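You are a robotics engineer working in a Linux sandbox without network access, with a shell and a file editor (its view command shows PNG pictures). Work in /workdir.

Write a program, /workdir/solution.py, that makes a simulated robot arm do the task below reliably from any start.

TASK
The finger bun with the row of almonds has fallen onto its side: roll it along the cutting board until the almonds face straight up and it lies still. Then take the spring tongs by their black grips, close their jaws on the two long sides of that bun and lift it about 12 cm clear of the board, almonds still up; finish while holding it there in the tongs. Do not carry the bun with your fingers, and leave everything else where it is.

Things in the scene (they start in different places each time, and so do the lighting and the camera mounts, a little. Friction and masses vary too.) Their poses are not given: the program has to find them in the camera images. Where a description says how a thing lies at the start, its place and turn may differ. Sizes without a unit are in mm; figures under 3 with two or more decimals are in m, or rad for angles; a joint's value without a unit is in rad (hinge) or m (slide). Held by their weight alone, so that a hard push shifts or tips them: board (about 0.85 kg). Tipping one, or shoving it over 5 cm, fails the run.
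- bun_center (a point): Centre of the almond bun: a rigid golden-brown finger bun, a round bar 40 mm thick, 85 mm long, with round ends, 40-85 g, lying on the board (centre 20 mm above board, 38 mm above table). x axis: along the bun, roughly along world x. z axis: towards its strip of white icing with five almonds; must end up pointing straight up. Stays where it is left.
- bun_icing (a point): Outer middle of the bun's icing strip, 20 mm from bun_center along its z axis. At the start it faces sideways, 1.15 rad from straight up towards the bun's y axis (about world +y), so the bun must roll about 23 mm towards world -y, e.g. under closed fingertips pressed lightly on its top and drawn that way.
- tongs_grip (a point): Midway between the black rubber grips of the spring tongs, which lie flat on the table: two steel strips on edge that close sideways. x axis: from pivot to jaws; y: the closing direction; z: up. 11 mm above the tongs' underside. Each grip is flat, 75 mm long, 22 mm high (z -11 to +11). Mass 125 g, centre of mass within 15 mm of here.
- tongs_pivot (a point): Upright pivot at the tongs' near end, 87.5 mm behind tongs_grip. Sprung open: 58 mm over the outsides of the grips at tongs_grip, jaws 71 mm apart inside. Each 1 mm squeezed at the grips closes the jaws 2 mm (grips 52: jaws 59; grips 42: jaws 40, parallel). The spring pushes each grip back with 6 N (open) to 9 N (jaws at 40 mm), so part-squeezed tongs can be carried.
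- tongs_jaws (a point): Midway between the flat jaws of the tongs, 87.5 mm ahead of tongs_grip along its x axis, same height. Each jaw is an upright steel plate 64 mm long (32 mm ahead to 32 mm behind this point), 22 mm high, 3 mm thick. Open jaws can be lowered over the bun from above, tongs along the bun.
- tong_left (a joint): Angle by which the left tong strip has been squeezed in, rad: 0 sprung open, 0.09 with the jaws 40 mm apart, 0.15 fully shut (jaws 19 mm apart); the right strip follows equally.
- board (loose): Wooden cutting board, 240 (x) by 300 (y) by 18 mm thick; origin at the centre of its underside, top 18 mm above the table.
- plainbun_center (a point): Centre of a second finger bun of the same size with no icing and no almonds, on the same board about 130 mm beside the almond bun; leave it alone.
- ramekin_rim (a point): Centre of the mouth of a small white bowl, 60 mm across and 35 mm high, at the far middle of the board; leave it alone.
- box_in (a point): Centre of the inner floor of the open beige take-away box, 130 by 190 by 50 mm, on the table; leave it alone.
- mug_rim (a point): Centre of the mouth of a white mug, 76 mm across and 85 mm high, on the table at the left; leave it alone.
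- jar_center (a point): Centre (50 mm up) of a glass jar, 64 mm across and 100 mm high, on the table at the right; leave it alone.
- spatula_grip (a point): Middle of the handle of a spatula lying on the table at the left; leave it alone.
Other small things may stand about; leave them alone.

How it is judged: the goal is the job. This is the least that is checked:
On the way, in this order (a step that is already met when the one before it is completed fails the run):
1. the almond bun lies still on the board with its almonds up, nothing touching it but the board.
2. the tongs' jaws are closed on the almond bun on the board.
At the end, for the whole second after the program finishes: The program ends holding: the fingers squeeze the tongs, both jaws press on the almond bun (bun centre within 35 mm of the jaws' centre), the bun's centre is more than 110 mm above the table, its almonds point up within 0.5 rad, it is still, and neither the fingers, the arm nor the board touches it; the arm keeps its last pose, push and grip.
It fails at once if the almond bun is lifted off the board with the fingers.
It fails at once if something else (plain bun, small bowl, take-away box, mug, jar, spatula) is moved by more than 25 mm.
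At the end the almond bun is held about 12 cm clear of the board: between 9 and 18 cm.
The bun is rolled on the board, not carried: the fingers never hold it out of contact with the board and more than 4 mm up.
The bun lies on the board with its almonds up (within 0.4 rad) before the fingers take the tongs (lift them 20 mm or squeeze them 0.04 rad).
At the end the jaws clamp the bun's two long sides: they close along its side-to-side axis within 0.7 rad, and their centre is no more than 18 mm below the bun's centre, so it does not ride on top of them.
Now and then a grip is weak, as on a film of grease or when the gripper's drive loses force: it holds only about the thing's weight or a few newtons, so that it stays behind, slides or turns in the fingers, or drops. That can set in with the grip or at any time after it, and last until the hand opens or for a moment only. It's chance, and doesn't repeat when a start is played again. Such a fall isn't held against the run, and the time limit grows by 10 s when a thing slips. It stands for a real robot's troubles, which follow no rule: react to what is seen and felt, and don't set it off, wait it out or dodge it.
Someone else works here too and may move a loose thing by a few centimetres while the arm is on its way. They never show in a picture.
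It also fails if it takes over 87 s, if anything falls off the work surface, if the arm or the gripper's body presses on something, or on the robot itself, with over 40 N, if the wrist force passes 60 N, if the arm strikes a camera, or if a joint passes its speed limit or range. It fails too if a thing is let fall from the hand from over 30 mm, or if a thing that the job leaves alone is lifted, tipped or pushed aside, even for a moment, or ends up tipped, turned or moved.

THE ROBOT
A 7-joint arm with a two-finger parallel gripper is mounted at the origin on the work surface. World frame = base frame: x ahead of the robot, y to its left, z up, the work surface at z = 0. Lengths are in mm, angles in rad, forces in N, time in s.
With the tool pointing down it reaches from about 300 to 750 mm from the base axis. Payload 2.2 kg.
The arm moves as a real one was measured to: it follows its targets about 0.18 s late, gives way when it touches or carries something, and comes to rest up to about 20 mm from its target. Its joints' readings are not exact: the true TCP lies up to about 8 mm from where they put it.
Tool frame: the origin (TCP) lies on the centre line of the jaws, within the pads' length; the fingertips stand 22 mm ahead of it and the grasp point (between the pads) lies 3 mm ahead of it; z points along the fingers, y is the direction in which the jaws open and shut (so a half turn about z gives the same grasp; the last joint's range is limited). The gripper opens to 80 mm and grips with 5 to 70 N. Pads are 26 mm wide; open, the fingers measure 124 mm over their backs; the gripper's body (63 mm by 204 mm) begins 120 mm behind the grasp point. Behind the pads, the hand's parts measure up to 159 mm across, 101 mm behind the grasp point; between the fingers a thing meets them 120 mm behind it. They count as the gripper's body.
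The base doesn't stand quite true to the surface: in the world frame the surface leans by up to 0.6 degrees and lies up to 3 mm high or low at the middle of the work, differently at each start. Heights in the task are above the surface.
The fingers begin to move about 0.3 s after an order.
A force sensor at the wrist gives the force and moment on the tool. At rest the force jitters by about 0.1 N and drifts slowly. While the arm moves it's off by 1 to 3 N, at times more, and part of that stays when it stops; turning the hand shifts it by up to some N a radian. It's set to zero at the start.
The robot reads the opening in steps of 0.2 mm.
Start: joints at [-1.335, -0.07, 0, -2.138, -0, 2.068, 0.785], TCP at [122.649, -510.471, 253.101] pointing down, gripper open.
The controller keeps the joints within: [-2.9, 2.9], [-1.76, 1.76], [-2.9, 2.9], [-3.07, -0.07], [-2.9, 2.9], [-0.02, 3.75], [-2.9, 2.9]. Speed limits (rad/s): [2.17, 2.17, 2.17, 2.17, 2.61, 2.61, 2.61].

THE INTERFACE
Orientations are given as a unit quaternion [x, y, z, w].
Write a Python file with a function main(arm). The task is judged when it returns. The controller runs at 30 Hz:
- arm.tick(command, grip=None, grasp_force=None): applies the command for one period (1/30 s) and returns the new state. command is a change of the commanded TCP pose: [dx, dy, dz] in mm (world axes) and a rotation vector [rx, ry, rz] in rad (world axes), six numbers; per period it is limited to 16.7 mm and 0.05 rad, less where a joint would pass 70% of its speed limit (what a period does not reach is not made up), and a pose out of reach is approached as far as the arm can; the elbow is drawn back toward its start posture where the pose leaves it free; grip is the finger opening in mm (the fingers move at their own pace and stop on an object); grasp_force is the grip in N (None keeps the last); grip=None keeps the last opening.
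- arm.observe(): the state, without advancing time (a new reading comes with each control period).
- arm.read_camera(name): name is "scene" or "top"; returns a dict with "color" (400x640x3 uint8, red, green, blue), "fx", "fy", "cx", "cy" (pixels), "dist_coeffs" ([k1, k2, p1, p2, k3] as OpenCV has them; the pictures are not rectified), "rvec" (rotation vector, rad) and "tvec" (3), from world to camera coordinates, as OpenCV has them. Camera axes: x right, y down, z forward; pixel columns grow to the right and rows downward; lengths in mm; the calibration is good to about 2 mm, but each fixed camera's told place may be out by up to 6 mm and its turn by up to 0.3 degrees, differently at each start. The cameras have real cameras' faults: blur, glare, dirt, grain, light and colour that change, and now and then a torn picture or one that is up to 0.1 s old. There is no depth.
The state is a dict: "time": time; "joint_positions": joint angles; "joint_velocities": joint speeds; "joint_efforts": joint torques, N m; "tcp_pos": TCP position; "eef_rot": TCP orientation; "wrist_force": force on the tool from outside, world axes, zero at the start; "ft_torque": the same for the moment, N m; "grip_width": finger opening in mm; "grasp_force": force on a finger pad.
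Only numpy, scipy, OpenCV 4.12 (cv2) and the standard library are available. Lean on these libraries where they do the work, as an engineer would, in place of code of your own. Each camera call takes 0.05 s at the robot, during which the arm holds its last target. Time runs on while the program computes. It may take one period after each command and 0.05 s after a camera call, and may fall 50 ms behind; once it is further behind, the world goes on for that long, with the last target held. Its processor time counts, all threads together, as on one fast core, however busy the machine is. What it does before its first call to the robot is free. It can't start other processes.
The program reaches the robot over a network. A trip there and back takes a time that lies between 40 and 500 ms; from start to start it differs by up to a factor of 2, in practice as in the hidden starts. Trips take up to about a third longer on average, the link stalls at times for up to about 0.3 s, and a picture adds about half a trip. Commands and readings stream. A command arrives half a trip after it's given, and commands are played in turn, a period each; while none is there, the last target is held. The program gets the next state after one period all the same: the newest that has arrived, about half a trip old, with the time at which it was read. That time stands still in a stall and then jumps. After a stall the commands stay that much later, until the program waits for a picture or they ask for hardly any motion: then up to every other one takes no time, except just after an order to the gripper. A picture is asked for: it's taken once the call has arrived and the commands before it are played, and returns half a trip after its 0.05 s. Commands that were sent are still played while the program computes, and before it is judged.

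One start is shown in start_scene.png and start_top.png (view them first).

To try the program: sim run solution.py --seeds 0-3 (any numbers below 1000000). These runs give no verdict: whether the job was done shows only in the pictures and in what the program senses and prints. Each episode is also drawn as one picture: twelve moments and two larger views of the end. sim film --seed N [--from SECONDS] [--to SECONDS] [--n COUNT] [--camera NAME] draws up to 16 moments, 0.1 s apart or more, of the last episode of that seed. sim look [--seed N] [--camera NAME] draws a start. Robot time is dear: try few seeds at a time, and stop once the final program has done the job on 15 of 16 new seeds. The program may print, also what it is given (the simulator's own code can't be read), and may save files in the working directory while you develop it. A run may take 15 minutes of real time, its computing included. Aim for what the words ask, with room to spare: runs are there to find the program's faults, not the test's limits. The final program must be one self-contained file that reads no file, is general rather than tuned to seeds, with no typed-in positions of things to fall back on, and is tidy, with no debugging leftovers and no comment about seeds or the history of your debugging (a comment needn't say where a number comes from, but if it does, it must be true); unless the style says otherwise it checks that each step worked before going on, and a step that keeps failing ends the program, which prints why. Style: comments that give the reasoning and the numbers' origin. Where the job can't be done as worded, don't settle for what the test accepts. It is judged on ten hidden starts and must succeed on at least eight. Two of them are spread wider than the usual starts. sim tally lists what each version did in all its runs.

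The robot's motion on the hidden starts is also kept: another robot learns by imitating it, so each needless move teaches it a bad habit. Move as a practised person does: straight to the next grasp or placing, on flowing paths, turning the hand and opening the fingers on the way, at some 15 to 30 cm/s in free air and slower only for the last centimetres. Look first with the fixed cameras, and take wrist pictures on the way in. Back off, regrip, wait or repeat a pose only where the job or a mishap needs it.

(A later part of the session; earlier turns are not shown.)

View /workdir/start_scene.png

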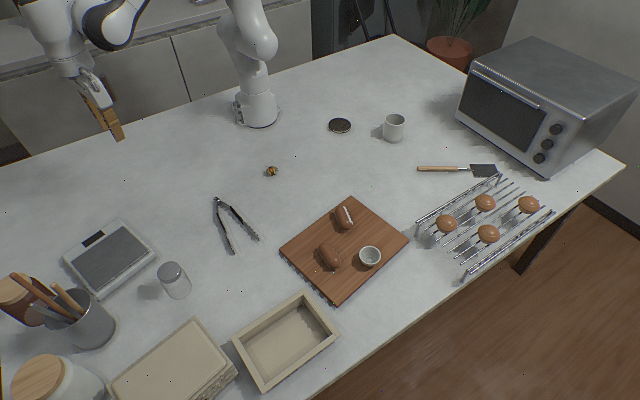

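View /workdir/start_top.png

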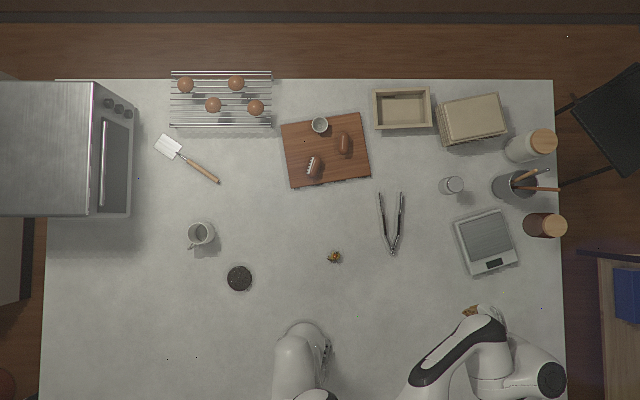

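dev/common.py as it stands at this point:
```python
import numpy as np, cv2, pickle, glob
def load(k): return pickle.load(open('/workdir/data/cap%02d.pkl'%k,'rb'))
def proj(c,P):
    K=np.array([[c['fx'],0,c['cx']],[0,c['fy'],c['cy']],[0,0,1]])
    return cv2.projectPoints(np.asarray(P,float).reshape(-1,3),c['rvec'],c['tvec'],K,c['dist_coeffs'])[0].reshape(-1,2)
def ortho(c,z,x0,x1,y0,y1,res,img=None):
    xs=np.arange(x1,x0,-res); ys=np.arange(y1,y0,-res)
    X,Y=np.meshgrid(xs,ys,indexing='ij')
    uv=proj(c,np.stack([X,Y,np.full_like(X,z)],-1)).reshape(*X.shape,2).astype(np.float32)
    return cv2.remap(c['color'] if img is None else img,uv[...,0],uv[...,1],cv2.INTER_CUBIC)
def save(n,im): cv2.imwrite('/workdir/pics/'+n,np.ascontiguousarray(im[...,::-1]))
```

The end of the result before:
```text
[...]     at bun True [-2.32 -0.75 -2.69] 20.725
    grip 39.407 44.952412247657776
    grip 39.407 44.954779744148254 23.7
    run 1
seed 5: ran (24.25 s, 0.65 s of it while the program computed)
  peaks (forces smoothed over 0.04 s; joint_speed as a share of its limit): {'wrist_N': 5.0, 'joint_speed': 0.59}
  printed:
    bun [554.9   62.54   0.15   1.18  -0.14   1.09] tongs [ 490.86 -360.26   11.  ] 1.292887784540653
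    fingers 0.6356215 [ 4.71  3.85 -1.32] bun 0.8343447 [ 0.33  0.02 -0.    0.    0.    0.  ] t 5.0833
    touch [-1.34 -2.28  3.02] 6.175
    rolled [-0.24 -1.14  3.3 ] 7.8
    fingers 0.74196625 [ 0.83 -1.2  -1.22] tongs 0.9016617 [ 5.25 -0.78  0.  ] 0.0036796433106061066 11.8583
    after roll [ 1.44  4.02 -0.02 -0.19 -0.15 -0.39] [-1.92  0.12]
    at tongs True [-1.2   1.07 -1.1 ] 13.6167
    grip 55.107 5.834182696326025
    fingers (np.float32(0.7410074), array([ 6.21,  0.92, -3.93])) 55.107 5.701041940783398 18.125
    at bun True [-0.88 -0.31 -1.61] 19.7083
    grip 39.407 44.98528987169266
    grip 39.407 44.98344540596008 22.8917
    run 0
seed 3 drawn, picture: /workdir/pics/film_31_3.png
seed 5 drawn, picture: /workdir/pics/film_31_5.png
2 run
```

View /workdir/pics/film_31_3.png

```bash
cd /workdir/dev; cat > show.py <<'E'
from common import *
import sys
from scipy.spatial.transform import Rotation as R
rows=[]
for k in sys.argv[1:]:
    log,pics=pickle.load(open('../data/run%03d.pkl'%int(k),'rb'))
    ims=[]
    for n,c,s in pics[2:]:
        if n=='top': continue
        p=proj(c,s['tcp_pos']+[20,0,-30 if s['tcp_pos'][2]>70 else 0])[0]
        ims.append(cv2.resize(cv2.getRectSubPix(c['color'],(110,110),tuple(np.round(p)+.5)),(385,385),interpolation=cv2.INTER_CUBIC))
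    while len(ims)%5: ims.append(ims[0]*0)
    rows+=[np.hstack(ims[i:i+5]) for i in range(0,len(ims),5)]
save('a.png',np.vstack(rows))
E
python3 show.py 0 1; cat > tr.py <<'E'
import pickle,sys,numpy as np
from scipy.spatial.transform import Rotation as R
np.set_printoptions(precision=1,suppress=True,linewidth=200)
log,pics=pickle.load(open('../data/run%03d.pkl'%int(sys.argv[1]),'rb'))
a,b,n=map(float,sys.argv[2:5])
for i,(p,c,g,s) in enumerate(log):
    if a<=s['time']<=b and i%n==0:
        x=R.from_quat(s['eef_rot']).apply([1,0,0])
        print('%.2f'%s['time'],p[:3],s['tcp_pos']-p[:3],'%.3f %.3f'%((np.arctan2(x[1],x[0])-p[3]+np.pi)%(2*np.pi)-np.pi,x[2]),s['wrist_force'],(s['ft_torque']*100),g,round(s['grip_width'],1),round(s['grasp_force'],1))
E
python3 tr.py 1 3 25 4
```

View /workdir/pics/a.png

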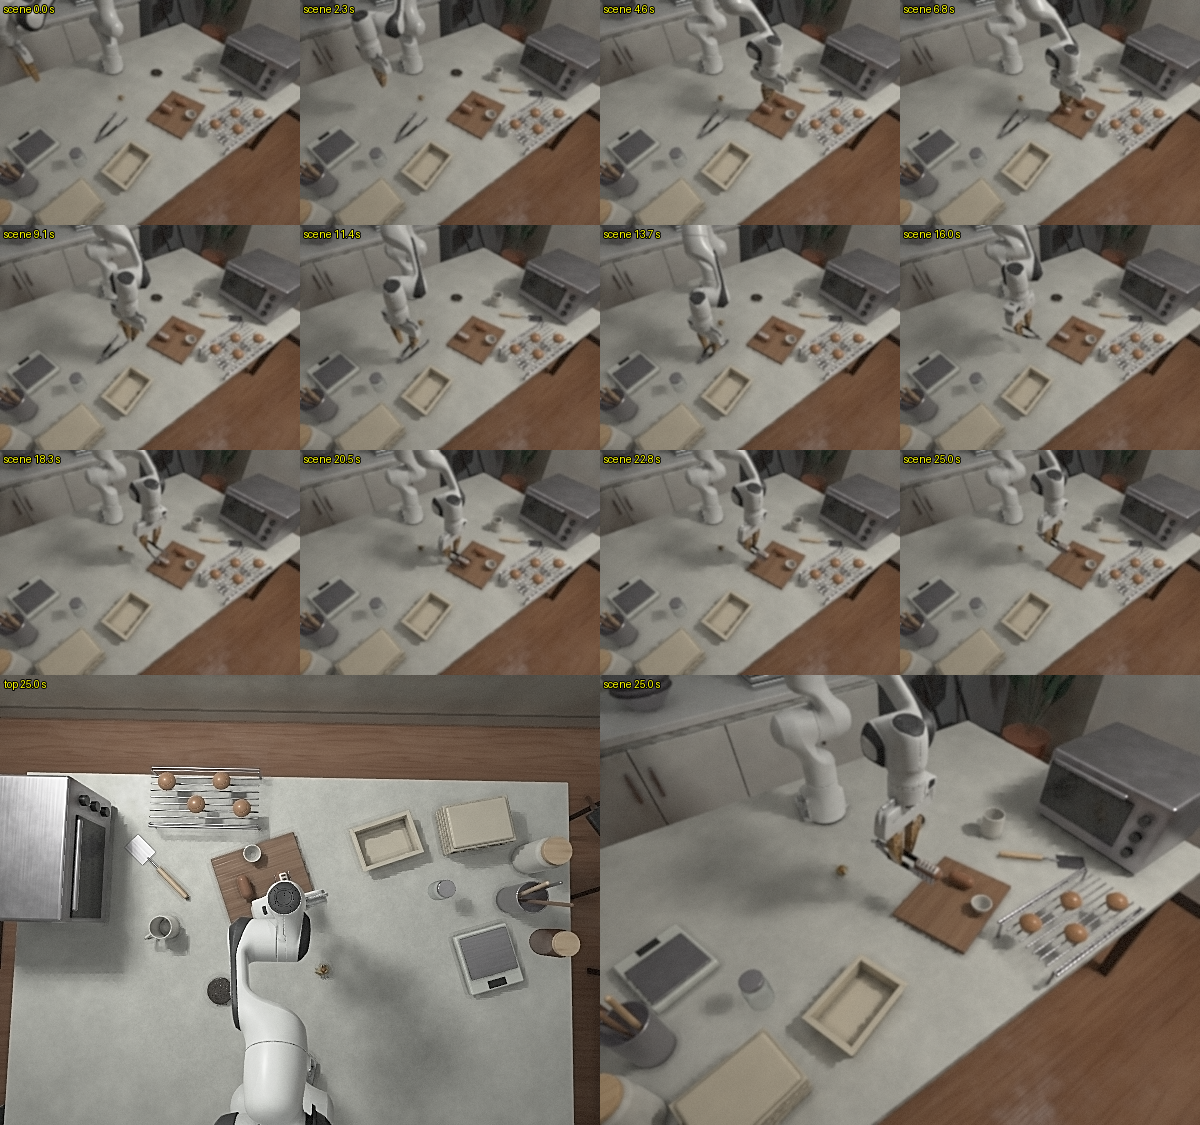

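```text
3.09 [458.1 -86.9 149.5] [-50.9 -57.   17.4] -0.007 0.019 [-2.6 -0.9 -1.1] [ 5.7 -0.1  0.3] 0 0.5 0.0
3.22 [480.2 -59.3 142.8] [-51.2 -58.   18.7] -0.010 0.011 [-0.2 -1.7 -0.1] [ 5.  -0.6 -0. ] 0 0.5 0.0
3.35 [502.2 -31.6 136.1] [-51.9 -59.3  19.4] -0.009 0.014 [-0.3 -0.8 -1.2] [5.8 0.3 0.8] 0 0.5 0.0
3.48 [524.2  -3.9 129.5] [-53.1 -61.   19.8] -0.006 0.020 [-0.1  0.3  0.2] [6.1 0.3 0.6] 0 0.5 0.0
3.62 [546.   23.4 122.8] [-53.5 -61.4  20. ] -0.004 0.023 [-0.2 -0.4 -0.8] [ 8.8 -0.  -0.2] 0 0.5 0.0
3.77 [563.3  45.2 117.6] [-46.1 -51.4  18.1] -0.002 0.022 [0.5 0.  0.7] [ 7.3  1.3 -1. ] 0 0.5 0.0
3.89 [570.8  54.7 115.3] [-32.5 -33.5  14.3] 0.001 0.019 [-0.   0.6 -0.4] [12.4 -0.2  0.9] 0 0.5 0.0
4.01 [571.7  55.9 115. ] [-16.6 -12.5   8.5] 0.003 0.011 [1.  0.1 0. ] [19.4 -9.8  2.3] 0 0.5 0.0
4.16 [571.7  55.9 115. ] [-5.3  3.   1.7] 0.004 -0.001 [ 1.1  0.9 -0.9] [19.1 -4.9 -1.4] 0 0.5 0.0
4.30 [571.7  55.9 115. ] [-1.2  3.  -1.1] 0.002 -0.002 [ 0.3  0.  -0.4] [ 7.1 -3.6  1.7] 0 0.5 0.0
4.42 [571.7  55.9 115. ] [ 0.2 -0.9 -1.4] -0.003 0.003 [-0.4 -0.2 -0.1] [ 1.8 -1.1 -1.3] 0 0.5 0.0
4.56 [571.7  55.9 115. ] [ 0.7 -3.4 -1.9] -0.006 0.007 [-0.5 -0.2 -0.6] [ 4.8  2.3 -1.9] 0 0.5 0.0
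4.94 [572.1  55.9 114. ] [ 0.4 -2.6 -0. ] -0.001 0.006 [-0.5  0.1 -0.5] [ 6.1 -0.3  0. ] 0 0.5 0.0
5.08 [574.8  55.9 105.4] [-2.2 -2.6  8.9] 0.003 0.006 [-0.2 -0.3 -0.5] [ 4.7  0.4 -0.3] 0 0.5 0.0
5.21 [578.2  56.   94.2] [-5.9 -3.  19.3] 0.006 0.006 [-0.6 -0.2 -0.7] [3.5 2.9 0.4] 0 0.5 0.0
5.34 [579.   56.   88.9] [-5.3 -3.3 20.5] 0.008 0.010 [-0.3 -0.2  0.3] [ 4.6 -0.1 -1.7] 0 0.5 0.0
5.48 [579.   56.   85.5] [-3.6 -2.5 12.7] 0.006 0.009 [-0.3 -0.2 -0.4] [ 4.7 -1.8  0.7] 0 0.5 0.0
5.62 [579.   56.   82.2] [-2.3 -2.3  6.6] 0.004 0.007 [ 0.3 -0.2 -1.1] [ 6.8 -0.9 -0.3] 0 0.5 0.0
5.73 [579.   56.   78.9] [-1.2 -2.7  5.3] 0.004 0.008 [ 0.  -0.2  0.1] [ 5.6 -4.   1. ] 0 0.5 0.0
5.88 [579.   56.   75.5] [-0.4 -3.2  5.9] 0.004 0.010 [-0.8  0.1  1.7] [ 1.2 19.5  1.1] 0 0.5 1.3
6.01 [579.1  55.8  77.4] [-0.3 -3.   3.7] 0.001 0.010 [-1.3 -0.5  3.1] [-8.8 34.5 -1.3] 0 0.5 1.8
6.14 [579.7  53.6  77.4] [-1.  -0.5  3.4] -0.004 0.008 [-1.3 -0.5  4.3] [-10.8  40.2  -1.7] 0 0.5 2.4
6.28 [580.9  48.9  77.4] [-2.2  4.   3.5] -0.004 0.005 [-1.2 -0.1  4.3] [-5.6 40.1 -0.7] 0 0.5 2.4
6.42 [582.3  43.8  77.4] [-3.2  7.3  3.4] -0.001 0.004 [-1.   0.2  4.5] [ 0.4 34.6  1. ] 0 0.5 2.5
6.55 [583.7  38.6  77.4] [-3.1  7.8  3.8] -0.001 0.004 [-1.3  0.2  3.1] [ 2.4 27.1 -0.5] 0 0.5 1.8
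6.68 [585.   33.4  77.4] [-2.9  6.4  4.3] -0.001 0.006 [-0.5  0.4  1.6] [ 7.9 -1.   0. ] 0 0.5 0.9
6.80 [586.4  28.3  77.4] [-2.7  6.1  4.4] -0.002 0.007 [ 0.  -0.2  0.9] [ 6.  -4.6  1.4] 0 0.5 0.9
6.94 [587.7  23.1  77.4] [-2.1  5.7  4.2] -0.002 0.007 [-0.6 -0.1  1.6] [ 5.   7.2 -2.1] 0 0.5 1.1
7.08 [589.1  18.   77.4] [-1.9  5.5  4.1] -0.002 0.007 [ 0.1 -0.5  1.7] [ 2.2  3.2 -0.5] 0 0.5 1.0
7.22 [590.5  12.9  77.4] [-1.8  5.5  3.7] -0.002 0.007 [ 0.3 -0.3  0.7] [ 3.  -0.3 -2.6] 0 0.5 0.8
7.32 [591.4   9.5  77.4] [-1.7  5.2  3.4] -0.002 0.007 [-0.5 -0.3  0.6] [ 3.3 -5.  -0.2] 0 0.5 0.7
7.47 [591.6   8.7  77.4] [-0.3  0.   2.6] -0.002 0.007 [ 0.5 -0.2  0.3] [ 2.1 -5.9  1.4] 0 0.5 0.4
7.61 [591.6   8.6  77.5] [ 0.7 -3.4  1.8] -0.002 0.006 [ 0.2 -0.6  0.4] [-0.6 -8.7  1.7] 0 0.5 0.4
7.75 [591.6   8.6  80.4] [ 1.2 -4.4 -1.4] -0.002 0.006 [ 0.4 -0.4  0.5] [-2.1 -8.5  1.1] 0 0.5 0.4
7.87 [591.6   8.6  90.3] [  1.1  -3.8 -11.4] -0.002 0.005 [ 0.3 -0.8  0.9] [-3.4 -7.5  0. ] 0 0.5 0.6
8.00 [591.4   8.  105.1] [  1.2  -1.9 -26.3] -0.001 0.006 [-0.2 -0.5  0.8] [-8.   2.2  0.8] 0 0.5 0.7
8.15 [588.7  -0.5 116.9] [  2.8   7.5 -33.8] -0.005 0.005 [-0.2 -0.3 -1.3] [ 6.1  0.4 -1. ] 0 0.5 0.0
8.27 [581.  -24.5 121.1] [ 10.1  31.4 -27.9] -0.013 0.004 [-0.5  0.5 -0.3] [ 7.9 -2.  -0.2] 0 0.5 0.0
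8.41 [570.4 -57.8 120.8] [ 20.4  59.7 -11.1] -0.021 0.004 [ 0.  -0.2 -0. ] [14.8 -2.  -2.1] 80 0.5 0.0
8.54 [559.5 -92.1 119.9] [28.4 77.8  1.2] -0.023 0.008 [1.  1.  0.1] [24.7 -9.3 -0.7] 80 0.5 0.0
8.67 [ 548.6 -126.4  119.1] [31.  83.1  4.6] -0.025 0.009 [-0.1  0.8  0.7] [14.4 -6.8  0.6] 80 0.5 0.0
8.81 [ 537.6 -160.7  118.3] [28.7 76.5  3.3] -0.028 0.006 [-0.2 -1.   0.1] [ 0.7 -4.2  1.4] 80 0.5 0.0
8.94 [ 526.7 -195.   117.4] [27.6 73.2  1.5] -0.029 0.004 [ 0.9 -1.  -0.8] [-0.3 -0.9  0.4] 80 8.9 0.0
9.07 [ 515.8 -229.3  116.6] [26.5 73.2  1. ] -0.030 0.003 [ 0.5  0.8 -0.7] [ 3.5 -1.9  0.7] 80 22.0 0.0
9.22 [ 505.3 -262.2  115.8] [24.5 71.   1.4] -0.028 0.003 [-0.2  0.4 -0.1] [ 3.7 -2.1  1. ] 80 36.1 0.0
9.33 [ 497.9 -285.3  115.2] [20.9 65.1  2.1] -0.026 0.003 [-0.7 -1.5 -0.6] [ 1.9 -2.5  1.4] 80 47.7 0.0
9.48 [ 495.5 -293.   115. ] [ 7.4 36.9  2.7] -0.016 0.003 [-0.2 -1.8  0.5] [-6.3  2.3  0.5] 80 62.8 0.0
9.62 [ 495.3 -293.5  115. ] [-3.2 11.3  3. ] -0.010 0.005 [-1.3 -1.5  0.1] [-9.8  9.9  0.6] 80 76.0 0.0
9.74 [ 495.3 -293.5  115. ] [-5.2 -3.   2.4] -0.007 0.008 [-0.2 -1.7  0.1] [-11.    6.6  -0.2] 80 79.8 0.0
9.88 [ 495.3 -293.5  115. ] [-3.1 -6.1  0.5] -0.005 0.009 [ 0.1 -0.5 -0.2] [ 2.1 -2.7  0.1] 80 79.9 0.0
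10.01 [ 495.3 -293.5  115. ] [-1.8 -5.2 -0.6] -0.002 0.008 [-0.2 -0.3 -0.4] [1.6 1.1 0.1] 80 80.1 0.0
10.14 [ 495.3 -293.5  115. ] [-0.6 -3.2 -0.6] 0.001 0.006 [-0.5  0.  -0.3] [ 5.7 -1.2  1.5] 80 80.1 0.0
10.81 [ 495.3 -293.4  115. ] [ 0.5 -1.3 -0.6] 0.005 0.005 [-0.5 -0.3 -0.6] [4.6 1.7 0.8] 80 80.1 0.0
10.95 [ 494.2 -292.1  111.8] [ 1.6 -2.6  2.5] 0.005 0.005 [-0.5 -0.1 -0.9] [6.4 0.3 0.2] 80 80.1 0.0
11.07 [ 489.9 -286.7   99.5] [ 5.7 -8.3 14.8] 0.007 0.005 [-0.3 -0.3 -0.9] [ 1.7  2.  -0.6] 80 80.1 0.0
11.21 [ 483.9 -279.1   82.3] [ 10.1 -14.7  30. ] 0.011 0.003 [ 0.3 -0.4  0.4] [-2.3 -2.5  1. ] 80 80.1 0.0
11.34 [ 478.8 -272.7   66.4] [ 12.  -16.9  38.3] 0.015 0.003 [-0.1 -0.3  0.1] [1.6 0.1 0.3] 80 80.1 0.0
11.47 [ 476.9 -270.3   55.4] [ 10.3 -13.1  36.7] 0.011 0.004 [-1.  -0.1 -0.5] [ 1.8 -3.2 -1.2] 80 80.1 0.0
11.61 [ 476.8 -270.1   47.3] [ 5.6 -6.  27.3] 0.005 0.004 [ 0.1  0.4 -1. ] [ 6.6  0.9 -1.1] 80 80.1 0.0
11.74 [ 476.8 -270.1   39.3] [ 1.5 -0.9 19.6] 0.003 0.002 [-0.1  1.  -1.8] [8.9 3.9 0.3] 80 80.1 0.0
11.88 [ 476.8 -270.1   31.7] [-0.   0.4 17.1] 0.003 0.002 [ 0.2  0.2 -0.8] [4.5 0.9 0. ] 80 80.1 0.0
12.02 [ 476.8 -270.1   27.5] [-0.2 -0.1 14.1] 0.002 0.003 [-0.1 -0.2 -0.7] [ 4.9 -0.8  0.2] 80 80.1 0.0
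12.14 [ 476.8 -270.1   26.9] [-0.5 -0.8  8.4] 0.001 0.003 [ 0.2  0.  -0.2] [ 3.3  0.2 -0.8] 80 80.1 0.0
12.27 [ 476.8 -270.1   26.9] [-1.1 -1.2  2.7] -0.001 0.002 [-0.3 -0.2 -0.2] [ 1.4 -0.6  0. ] 80 80.1 0.0
12.41 [ 476.8 -270.1   26.9] [-1.5 -1.  -0.8] -0.001 0.001 [-0.1 -0.5 -0.3] [ 3.6 -0.6  0.5] 55 80.1 0.0
12.54 [ 476.8 -270.1   26.9] [-1.3 -0.7 -1.1] -0.001 0.001 [-0.3 -0.  -0.5] [ 2.6 -0.9 -1. ] 55 80.1 0.0
12.68 [ 476.8 -270.1   26.9] [-1.2 -0.4 -1.1] -0.000 0.001 [-0.1 -0.1 -0.6] [ 3.1 -0.8 -1.6] 55 80.1 0.0
12.81 [ 476.8 -270.1   26.9] [-1.1 -0.3 -1.1] -0.000 0.000 [-0.3 -0.1 -0.3] [ 0.4 -0.8  0.5] 55 80.1 0.0
12.94 [ 476.8 -270.1   26.9] [-1.  -0.2 -1.1] -0.000 0.000 [-0.2 -0.1 -0.5] [ 2.3  1.2 -0.5] 55 71.6 0.0
13.07 [ 476.8 -270.1   26.9] [-1.1 -0.2 -1.1] -0.000 -0.000 [-0.6  0.2 -0.7] [ 20.1 -12.   -6.7] 55 58.7 2.4
13.22 [ 476.8 -270.1   26.9] [-1.1 -0.3 -1.1] -0.001 -0.000 [-0.6 -0.3 -0.3] [ 3.6  8.9 -0.1] 55 55.3 5.9
13.34 [ 476.8 -270.1   26.9] [-1.  -0.2 -1.1] -0.001 -0.000 [-0.7 -0.1 -0.3] [2.3 9.2 0.8] 55 55.1 5.9
13.47 [ 476.8 -270.1   29.5] [-1.  -0.2 -3.7] -0.001 -0.000 [-0.7 -0.3 -0.3] [ 1.9  9.8 -0.9] 55 55.1 5.9
13.62 [ 476.8 -270.1   41.5] [ -1.   -0.2 -15.7] -0.001 -0.001 [-0.6 -0.2 -0.3] [0.3 8.5 1.3] 55 55.1 5.9
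13.73 [ 476.8 -270.1   62.9] [ -0.8  -0.3 -36.8] -0.001 -0.000 [-0.6 -0.3 -1.9] [ 1.5  3.6 -0.8] 55 55.1 5.8
13.88 [ 476.8 -270.1   86.9] [ -1.    0.1 -56.3] -0.001 -0.002 [-0.6 -0.9 -3. ] [ 3.5 -0.2  0.8] 55 55.1 5.8
14.02 [ 476.8 -270.   110.5] [ -1.7   0.9 -64. ] -0.002 -0.006 [-0.9  0.4 -2. ] [ 0.6 -1.8  1. ] 55 55.1 5.8
14.14 [ 477.1 -267.9  129.1] [ -2.3  -0.8 -59.6] -0.035 -0.006 [-2.1 -0.1 -1.5] [ 1.5 -0.6 -0.4] 55 55.1 5.8
14.28 [ 477.8 -261.7  136.9] [ -3.3  -6.9 -38.4] -0.141 -0.004 [ 0.3  0.3 -1.5] [ 3.2  1.6 -1.3] 55 55.1 5.8
14.42 [ 478.8 -252.8  137.8] [ -3.  -15.7 -15.3] -0.277 -0.001 [-0.1 -0.2 -0.4] [-3.6 -0.5 -2.3] 55 55.1 5.8
14.54 [ 479.9 -243.6  137.8] [ -1.9 -21.7  -1.8] -0.359 0.001 [-0.4 -0.4 -0.6] [-1.7 -0.5 -2. ] 55 55.1 5.8
14.68 [ 480.9 -234.3  137.8] [ -0.5 -24.1   2.3] -0.387 0.000 [-0.1 -1.1 -1.5] [-0.1 -2.9 -1. ] 55 55.1 5.8
14.80 [ 482.  -225.1  137.8] [ -1.  -24.4   0.4] -0.405 -0.005 [-0.2 -0.9 -1.6] [ 1.2  1.3 -1.4] 55 55.1 5.8
14.93 [ 483.1 -215.9  137.8] [ -2.3 -23.4  -2.1] -0.407 -0.010 [-1.4 -0.4 -1.5] [ 2.   5.1 -0.7] 55 55.1 5.8
14.93 [ 484.1 -206.6  137.8] [ -3.4 -32.6  -2.1] -0.567 -0.010 [-1.4 -0.4 -1.5] [ 2.   5.1 -0.7] 55 55.1 5.8
15.21 [ 485.2 -197.4  137.8] [ -2.4 -24.1  -2.5] -0.425 -0.005 [-1.6  0.7 -1.4] [5.5 3.8 3. ] 55 55.1 5.8
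15.34 [ 486.3 -188.2  137.8] [ -3.5 -29.7  -1.9] -0.523 -0.004 [-0.7 -0.1 -1.8] [-6.3  7.5 -4.7] 55 55.1 5.8
15.48 [ 487.3 -178.9  137.8] [ -4.  -33.6  -1.9] -0.555 -0.003 [-0.4 -0.3 -1.4] [-7.1 10.6 -1.3] 55 55.1 5.8
15.59 [ 488.4 -169.7  137.8] [ -4.1 -35.8  -2.2] -0.594 -0.003 [-1.3 -0.1 -2.1] [-5.   7.8  0.9] 55 55.1 5.8
15.74 [ 489.5 -160.5  137.8] [ -3.3 -33.4  -2.3] -0.577 -0.002 [-0.1 -0.2 -1.8] [-4.7  7.6 -0.2] 55 55.1 5.8
15.88 [ 490.5 -151.2  137.8] [ -3.1 -32.7  -2.1] -0.577 -0.001 [-0.9 -0.5 -1.9] [-4.3  7.9 -0.7] 55 55.1 5.8
16.01 [ 491.6 -142.   137.8] [ -3.2 -32.6  -2. ] -0.577 -0.000 [-1.3 -0.9 -2.1] [-8.4  9.2 -0.1] 55 55.1 5.8
16.14 [ 492.7 -132.8  137.8] [ -3.4 -32.8  -1.9] -0.577 0.001 [-1.9 -0.7 -1.7] [-8.4  6.8 -0.1] 55 55.1 5.8
16.28 [ 493.7 -123.5  137.8] [ -3.5 -32.4  -1.9] -0.567 0.001 [-0.6 -1.2 -0.8] [-12.4   6.2  -0.7] 55 55.1 5.8
16.41 [ 494.8 -114.3  137.8] [ -3.7 -33.   -2. ] -0.577 0.002 [-2.9 -1.3 -1.5] [-12.4   7.    0. ] 55 55.1 5.8
16.55 [ 495.9 -105.1  137.8] [ -3.7 -32.4  -2. ] -0.566 0.003 [-0.8 -1.1 -2.1] [-13.    7.9   1.1] 55 55.1 5.8
16.67 [496.9 -95.8 137.8] [ -4.  -33.6  -2. ] -0.586 0.003 [-1.7 -1.7 -1. ] [-15.1   5.8   1.7] 55 55.1 5.8
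16.81 [498.  -86.6 137.8] [ -4. -33.  -2.] -0.576 0.004 [-1.5 -0.8 -2.8] [-16.    5.2   0.6] 55 55.1 5.8
16.95 [499.  -77.4 137.8] [ -4.1 -32.4  -2. ] -0.566 0.006 [-1.5 -0.2 -1.1] [-16.    1.    2.6] 55 55.1 5.8
17.08 [500.1 -68.2 137.8] [ -4.2 -32.4  -2.1] -0.566 0.007 [-0.6 -0.2 -0.6] [-16.8  -1.7  -0.4] 55 55.1 5.8
17.21 [501.2 -58.9 137.8] [ -4.4 -33.   -2.1] -0.576 0.008 [-0.3 -1.5 -1.7] [-15.2  -1.7   1.6] 55 55.1 5.8
17.34 [502.2 -49.7 137.8] [ -4.5 -33.   -2.2] -0.576 0.009 [-1.3 -1.5 -2. ] [-14.9  -1.5   0.7] 55 55.1 5.8
17.48 [503.3 -40.5 137.8] [ -4.5 -32.3  -2.2] -0.567 0.010 [-0.2 -1.3 -2.6] [-15.3  -4.6   1.2] 55 55.1 5.8
17.62 [504.4 -31.2 137.8] [ -4.5 -32.3  -2.3] -0.567 0.011 [-0.9 -0.7 -1.2] [-14.2  -6.6   0.5] 55 55.1 5.8
17.73 [505.4 -22.  137.8] [ -4.7 -33.4  -2.3] -0.587 0.012 [ 0.4 -1.  -1.7] [-14.5  -8.7   0.6] 55 55.1 5.8
17.88 [506.5 -12.9 137.8] [ -4.7 -31.9  -2.3] -0.564 0.012 [-1.2 -1.3 -2.3] [-13.6  -9.6   3.6] 55 55.1 5.8
18.01 [507.3  -6.  137.8] [ -4.8 -30.1  -2.3] -0.534 0.012 [-0.2 -2.1 -1.9] [-11.1 -10.5   2. ] 55 55.1 5.8
18.14 [507.6  -3.3 137.8] [ -4.5 -23.5  -2.3] -0.422 0.012 [ 0.3 -3.  -1.8] [-12.2 -10.6   2.4] 55 55.1 5.8
18.28 [507.6  -3.  137.8] [ -4.1 -14.   -2.3] -0.259 0.011 [ 0.9 -1.  -1.4] [ -8.3 -12.2   1.7] 55 55.1 5.8
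18.41 [507.6  -3.  137.8] [-3.9 -6.2 -2.3] -0.132 0.011 [-0.6 -1.  -1.5] [ -3.1 -12.5   4.9] 55 55.1 5.8
18.54 [507.6  -3.  137.8] [-3.9 -1.  -2.3] -0.048 0.010 [ 0.4 -0.5 -1.5] [ -3.6 -12.2   1.6] 55 55.1 5.8
19.26 [507.6  -3.  137.7] [-3.2  0.6 -1.8] -0.003 0.009 [-0.1 -1.  -1.7] [ -7.4 -11.8   0.1] 55 55.1 5.8
19.39 [507.6  -3.  134.2] [-3.2  0.5  1.8] -0.003 0.009 [ 0.1 -1.1 -1.8] [ -6.7 -10.9   1.9] 55 55.1 5.8
19.51 [507.6  -3.  120. ] [-3.2 -0.  16. ] -0.004 0.009 [ 0.3 -1.4 -2. ] [ -7.9 -12.    0.9] 55 55.1 5.8
19.65 [507.6  -3.  100.8] [-2.6 -0.9 33.6] -0.005 0.008 [ 0.5 -1.1 -0.3] [ -8.2 -11.6   1.1] 55 55.1 5.8
19.79 [507.6  -3.   85.9] [-1.6 -1.4 36.9] -0.002 0.005 [ 1.  -2.2 -0.8] [ -8.8 -11.4   0.7] 55 55.1 5.8
19.92 [507.6  -3.   76.8] [-2.1 -1.3 28.1] -0.001 0.006 [-1.5 -1.6 -1.2] [ -7.5 -10.9   0.1] 55 55.1 5.8
20.05 [507.6  -3.   68.8] [-2.9 -0.8 17.1] -0.001 0.010 [-0.5 -0.9 -2.3] [ -7.2 -10.6   1.5] 55 55.1 5.8
20.18 [507.6  -3.   60.8] [-2.9 -0.4 12.4] -0.001 0.013 [ 0.1 -2.  -2.4] [ -8.4 -12.9   2. ] 55 55.1 5.8
20.32 [507.6  -3.   54.7] [-2.4 -0.6 10.9] -0.002 0.013 [-0.6 -0.6 -2.2] [ -7.9 -13.8   0.6] 55 55.1 5.8
20.45 [507.6  -3.   52.8] [-2.  -0.8  6.7] -0.002 0.012 [-0.2 -1.4 -1.9] [ -7.4 -12.1  -0.2] 55 55.1 5.8
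20.59 [507.6  -3.   52.8] [-2.1 -0.9  0.6] -0.002 0.012 [ 0.4 -1.  -1.9] [ -9.4 -12.3   1.2] 55 55.1 5.8
20.73 [507.6  -3.   52.8] [-2.3 -0.8 -2.7] -0.001 0.013 [-0.6 -1.1 -1.6] [ -7.2 -15.1   1. ] 55 55.1 5.8
21.05 [507.6  -3.   52.8] [-2.3 -0.5 -3.2] -0.000 0.013 [ 0.1 -1.3 -1.6] [ -6.9 -13.5   0.1] 30 55.1 5.8
21.18 [507.6  -3.   52.8] [-2.3 -0.5 -3.2] -0.000 0.013 [-0.  -1.3 -1.6] [ -7.9 -11.4   0.9] 30 55.1 5.8
21.32 [507.6  -3.   52.8] [-2.3 -0.8 -3.1] -0.001 0.013 [ 0.1 -1.2 -1.5] [ -8.  -13.6   2. ] 30 54.8 5.9
21.45 [507.6  -3.   52.8] [-2.1 -1.  -2.9] -0.001 0.013 [-0.1 -1.3 -1.4] [-10.5 -11.1   3.6] 30 45.1 8.0
21.58 [507.6  -3.   52.8] [-2.  -1.  -2.7] -0.001 0.012 [ 0.1 -1.3 -1.5] [-4.5 -8.8 -1.5] 30 39.4 45.0
21.72 [507.6  -3.   52.8] [-2.  -1.  -2.7] -0.000 0.013 [ 0.1 -1.4 -1.3] [ -6.4 -13.8   1.9] 30 39.4 45.0
21.84 [507.6  -3.   52.8] [-2.1 -1.1 -2.7] -0.000 0.013 [ 0.1 -1.2 -1.6] [ -3.2 -16.3   0.5] 30 39.4 45.0
21.98 [507.6  -3.   53.9] [-2.  -1.1 -3.8] -0.000 0.013 [ 0.2 -1.4 -1.5] [ -1.6 -15.    0.9] 30 39.4 45.0
22.12 [507.6  -3.   61.5] [ -2.   -1.1 -11.4] 0.000 0.013 [ 0.2 -1.3 -1.6] [ -1.4 -15.4   3.3] 30 39.4 45.0
22.25 [507.6  -3.   77.9] [ -1.7  -1.2 -27.2] -0.000 0.012 [-0.1 -0.9 -2.5] [-7.9 -4.9  0.3] 30 39.4 45.0
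22.39 [507.6  -3.   97.8] [ -1.6  -1.7 -42.6] -0.002 0.011 [-0.3 -0.6 -3.5] [ -9.9 -12.3   1.4] 30 39.4 45.0
22.51 [507.6  -3.  117.8] [ -3.8  -2.4 -52. ] -0.002 0.017 [-0.7 -0.9 -2.6] [-8.6 -7.7  0.5] 30 39.4 45.0
22.64 [507.6  -3.  137.8] [ -5.   -3.  -52.1] -0.002 0.020 [ 0.2 -1.1 -1.9] [-8.5 -5.   0.7] 30 39.4 45.0
22.79 [507.6  -3.  157. ] [ -3.1  -3.5 -45.1] -0.002 0.019 [ 0.5 -0.3 -2.3] [-7.3 -8.8  1.3] 30 39.4 45.0
22.90 [507.6  -3.  170.2] [ -1.4  -3.4 -40.4] -0.002 0.018 [-0.5 -0.6 -2.2] [ -7.3 -10.4   1.2] 30 39.4 45.0
23.04 [507.6  -3.  174.5] [ -0.5  -2.9 -23.9] -0.002 0.018 [ 1.2 -1.  -1.9] [-6.7 -9.3  2.2] 30 39.4 45.0
23.18 [507.6  -3.  174.8] [-0.5 -2.3 -8.5] -0.001 0.016 [ 0.4 -0.9 -0.7] [-6.1 -8.1  1.1] 30 39.4 45.0
23.32 [507.6  -3.  174.8] [-1.  -2.1 -1.8] -0.001 0.014 [ 0.9 -1.2 -1.7] [-4.5 -9.7  1.3] 30 39.4 45.0
```

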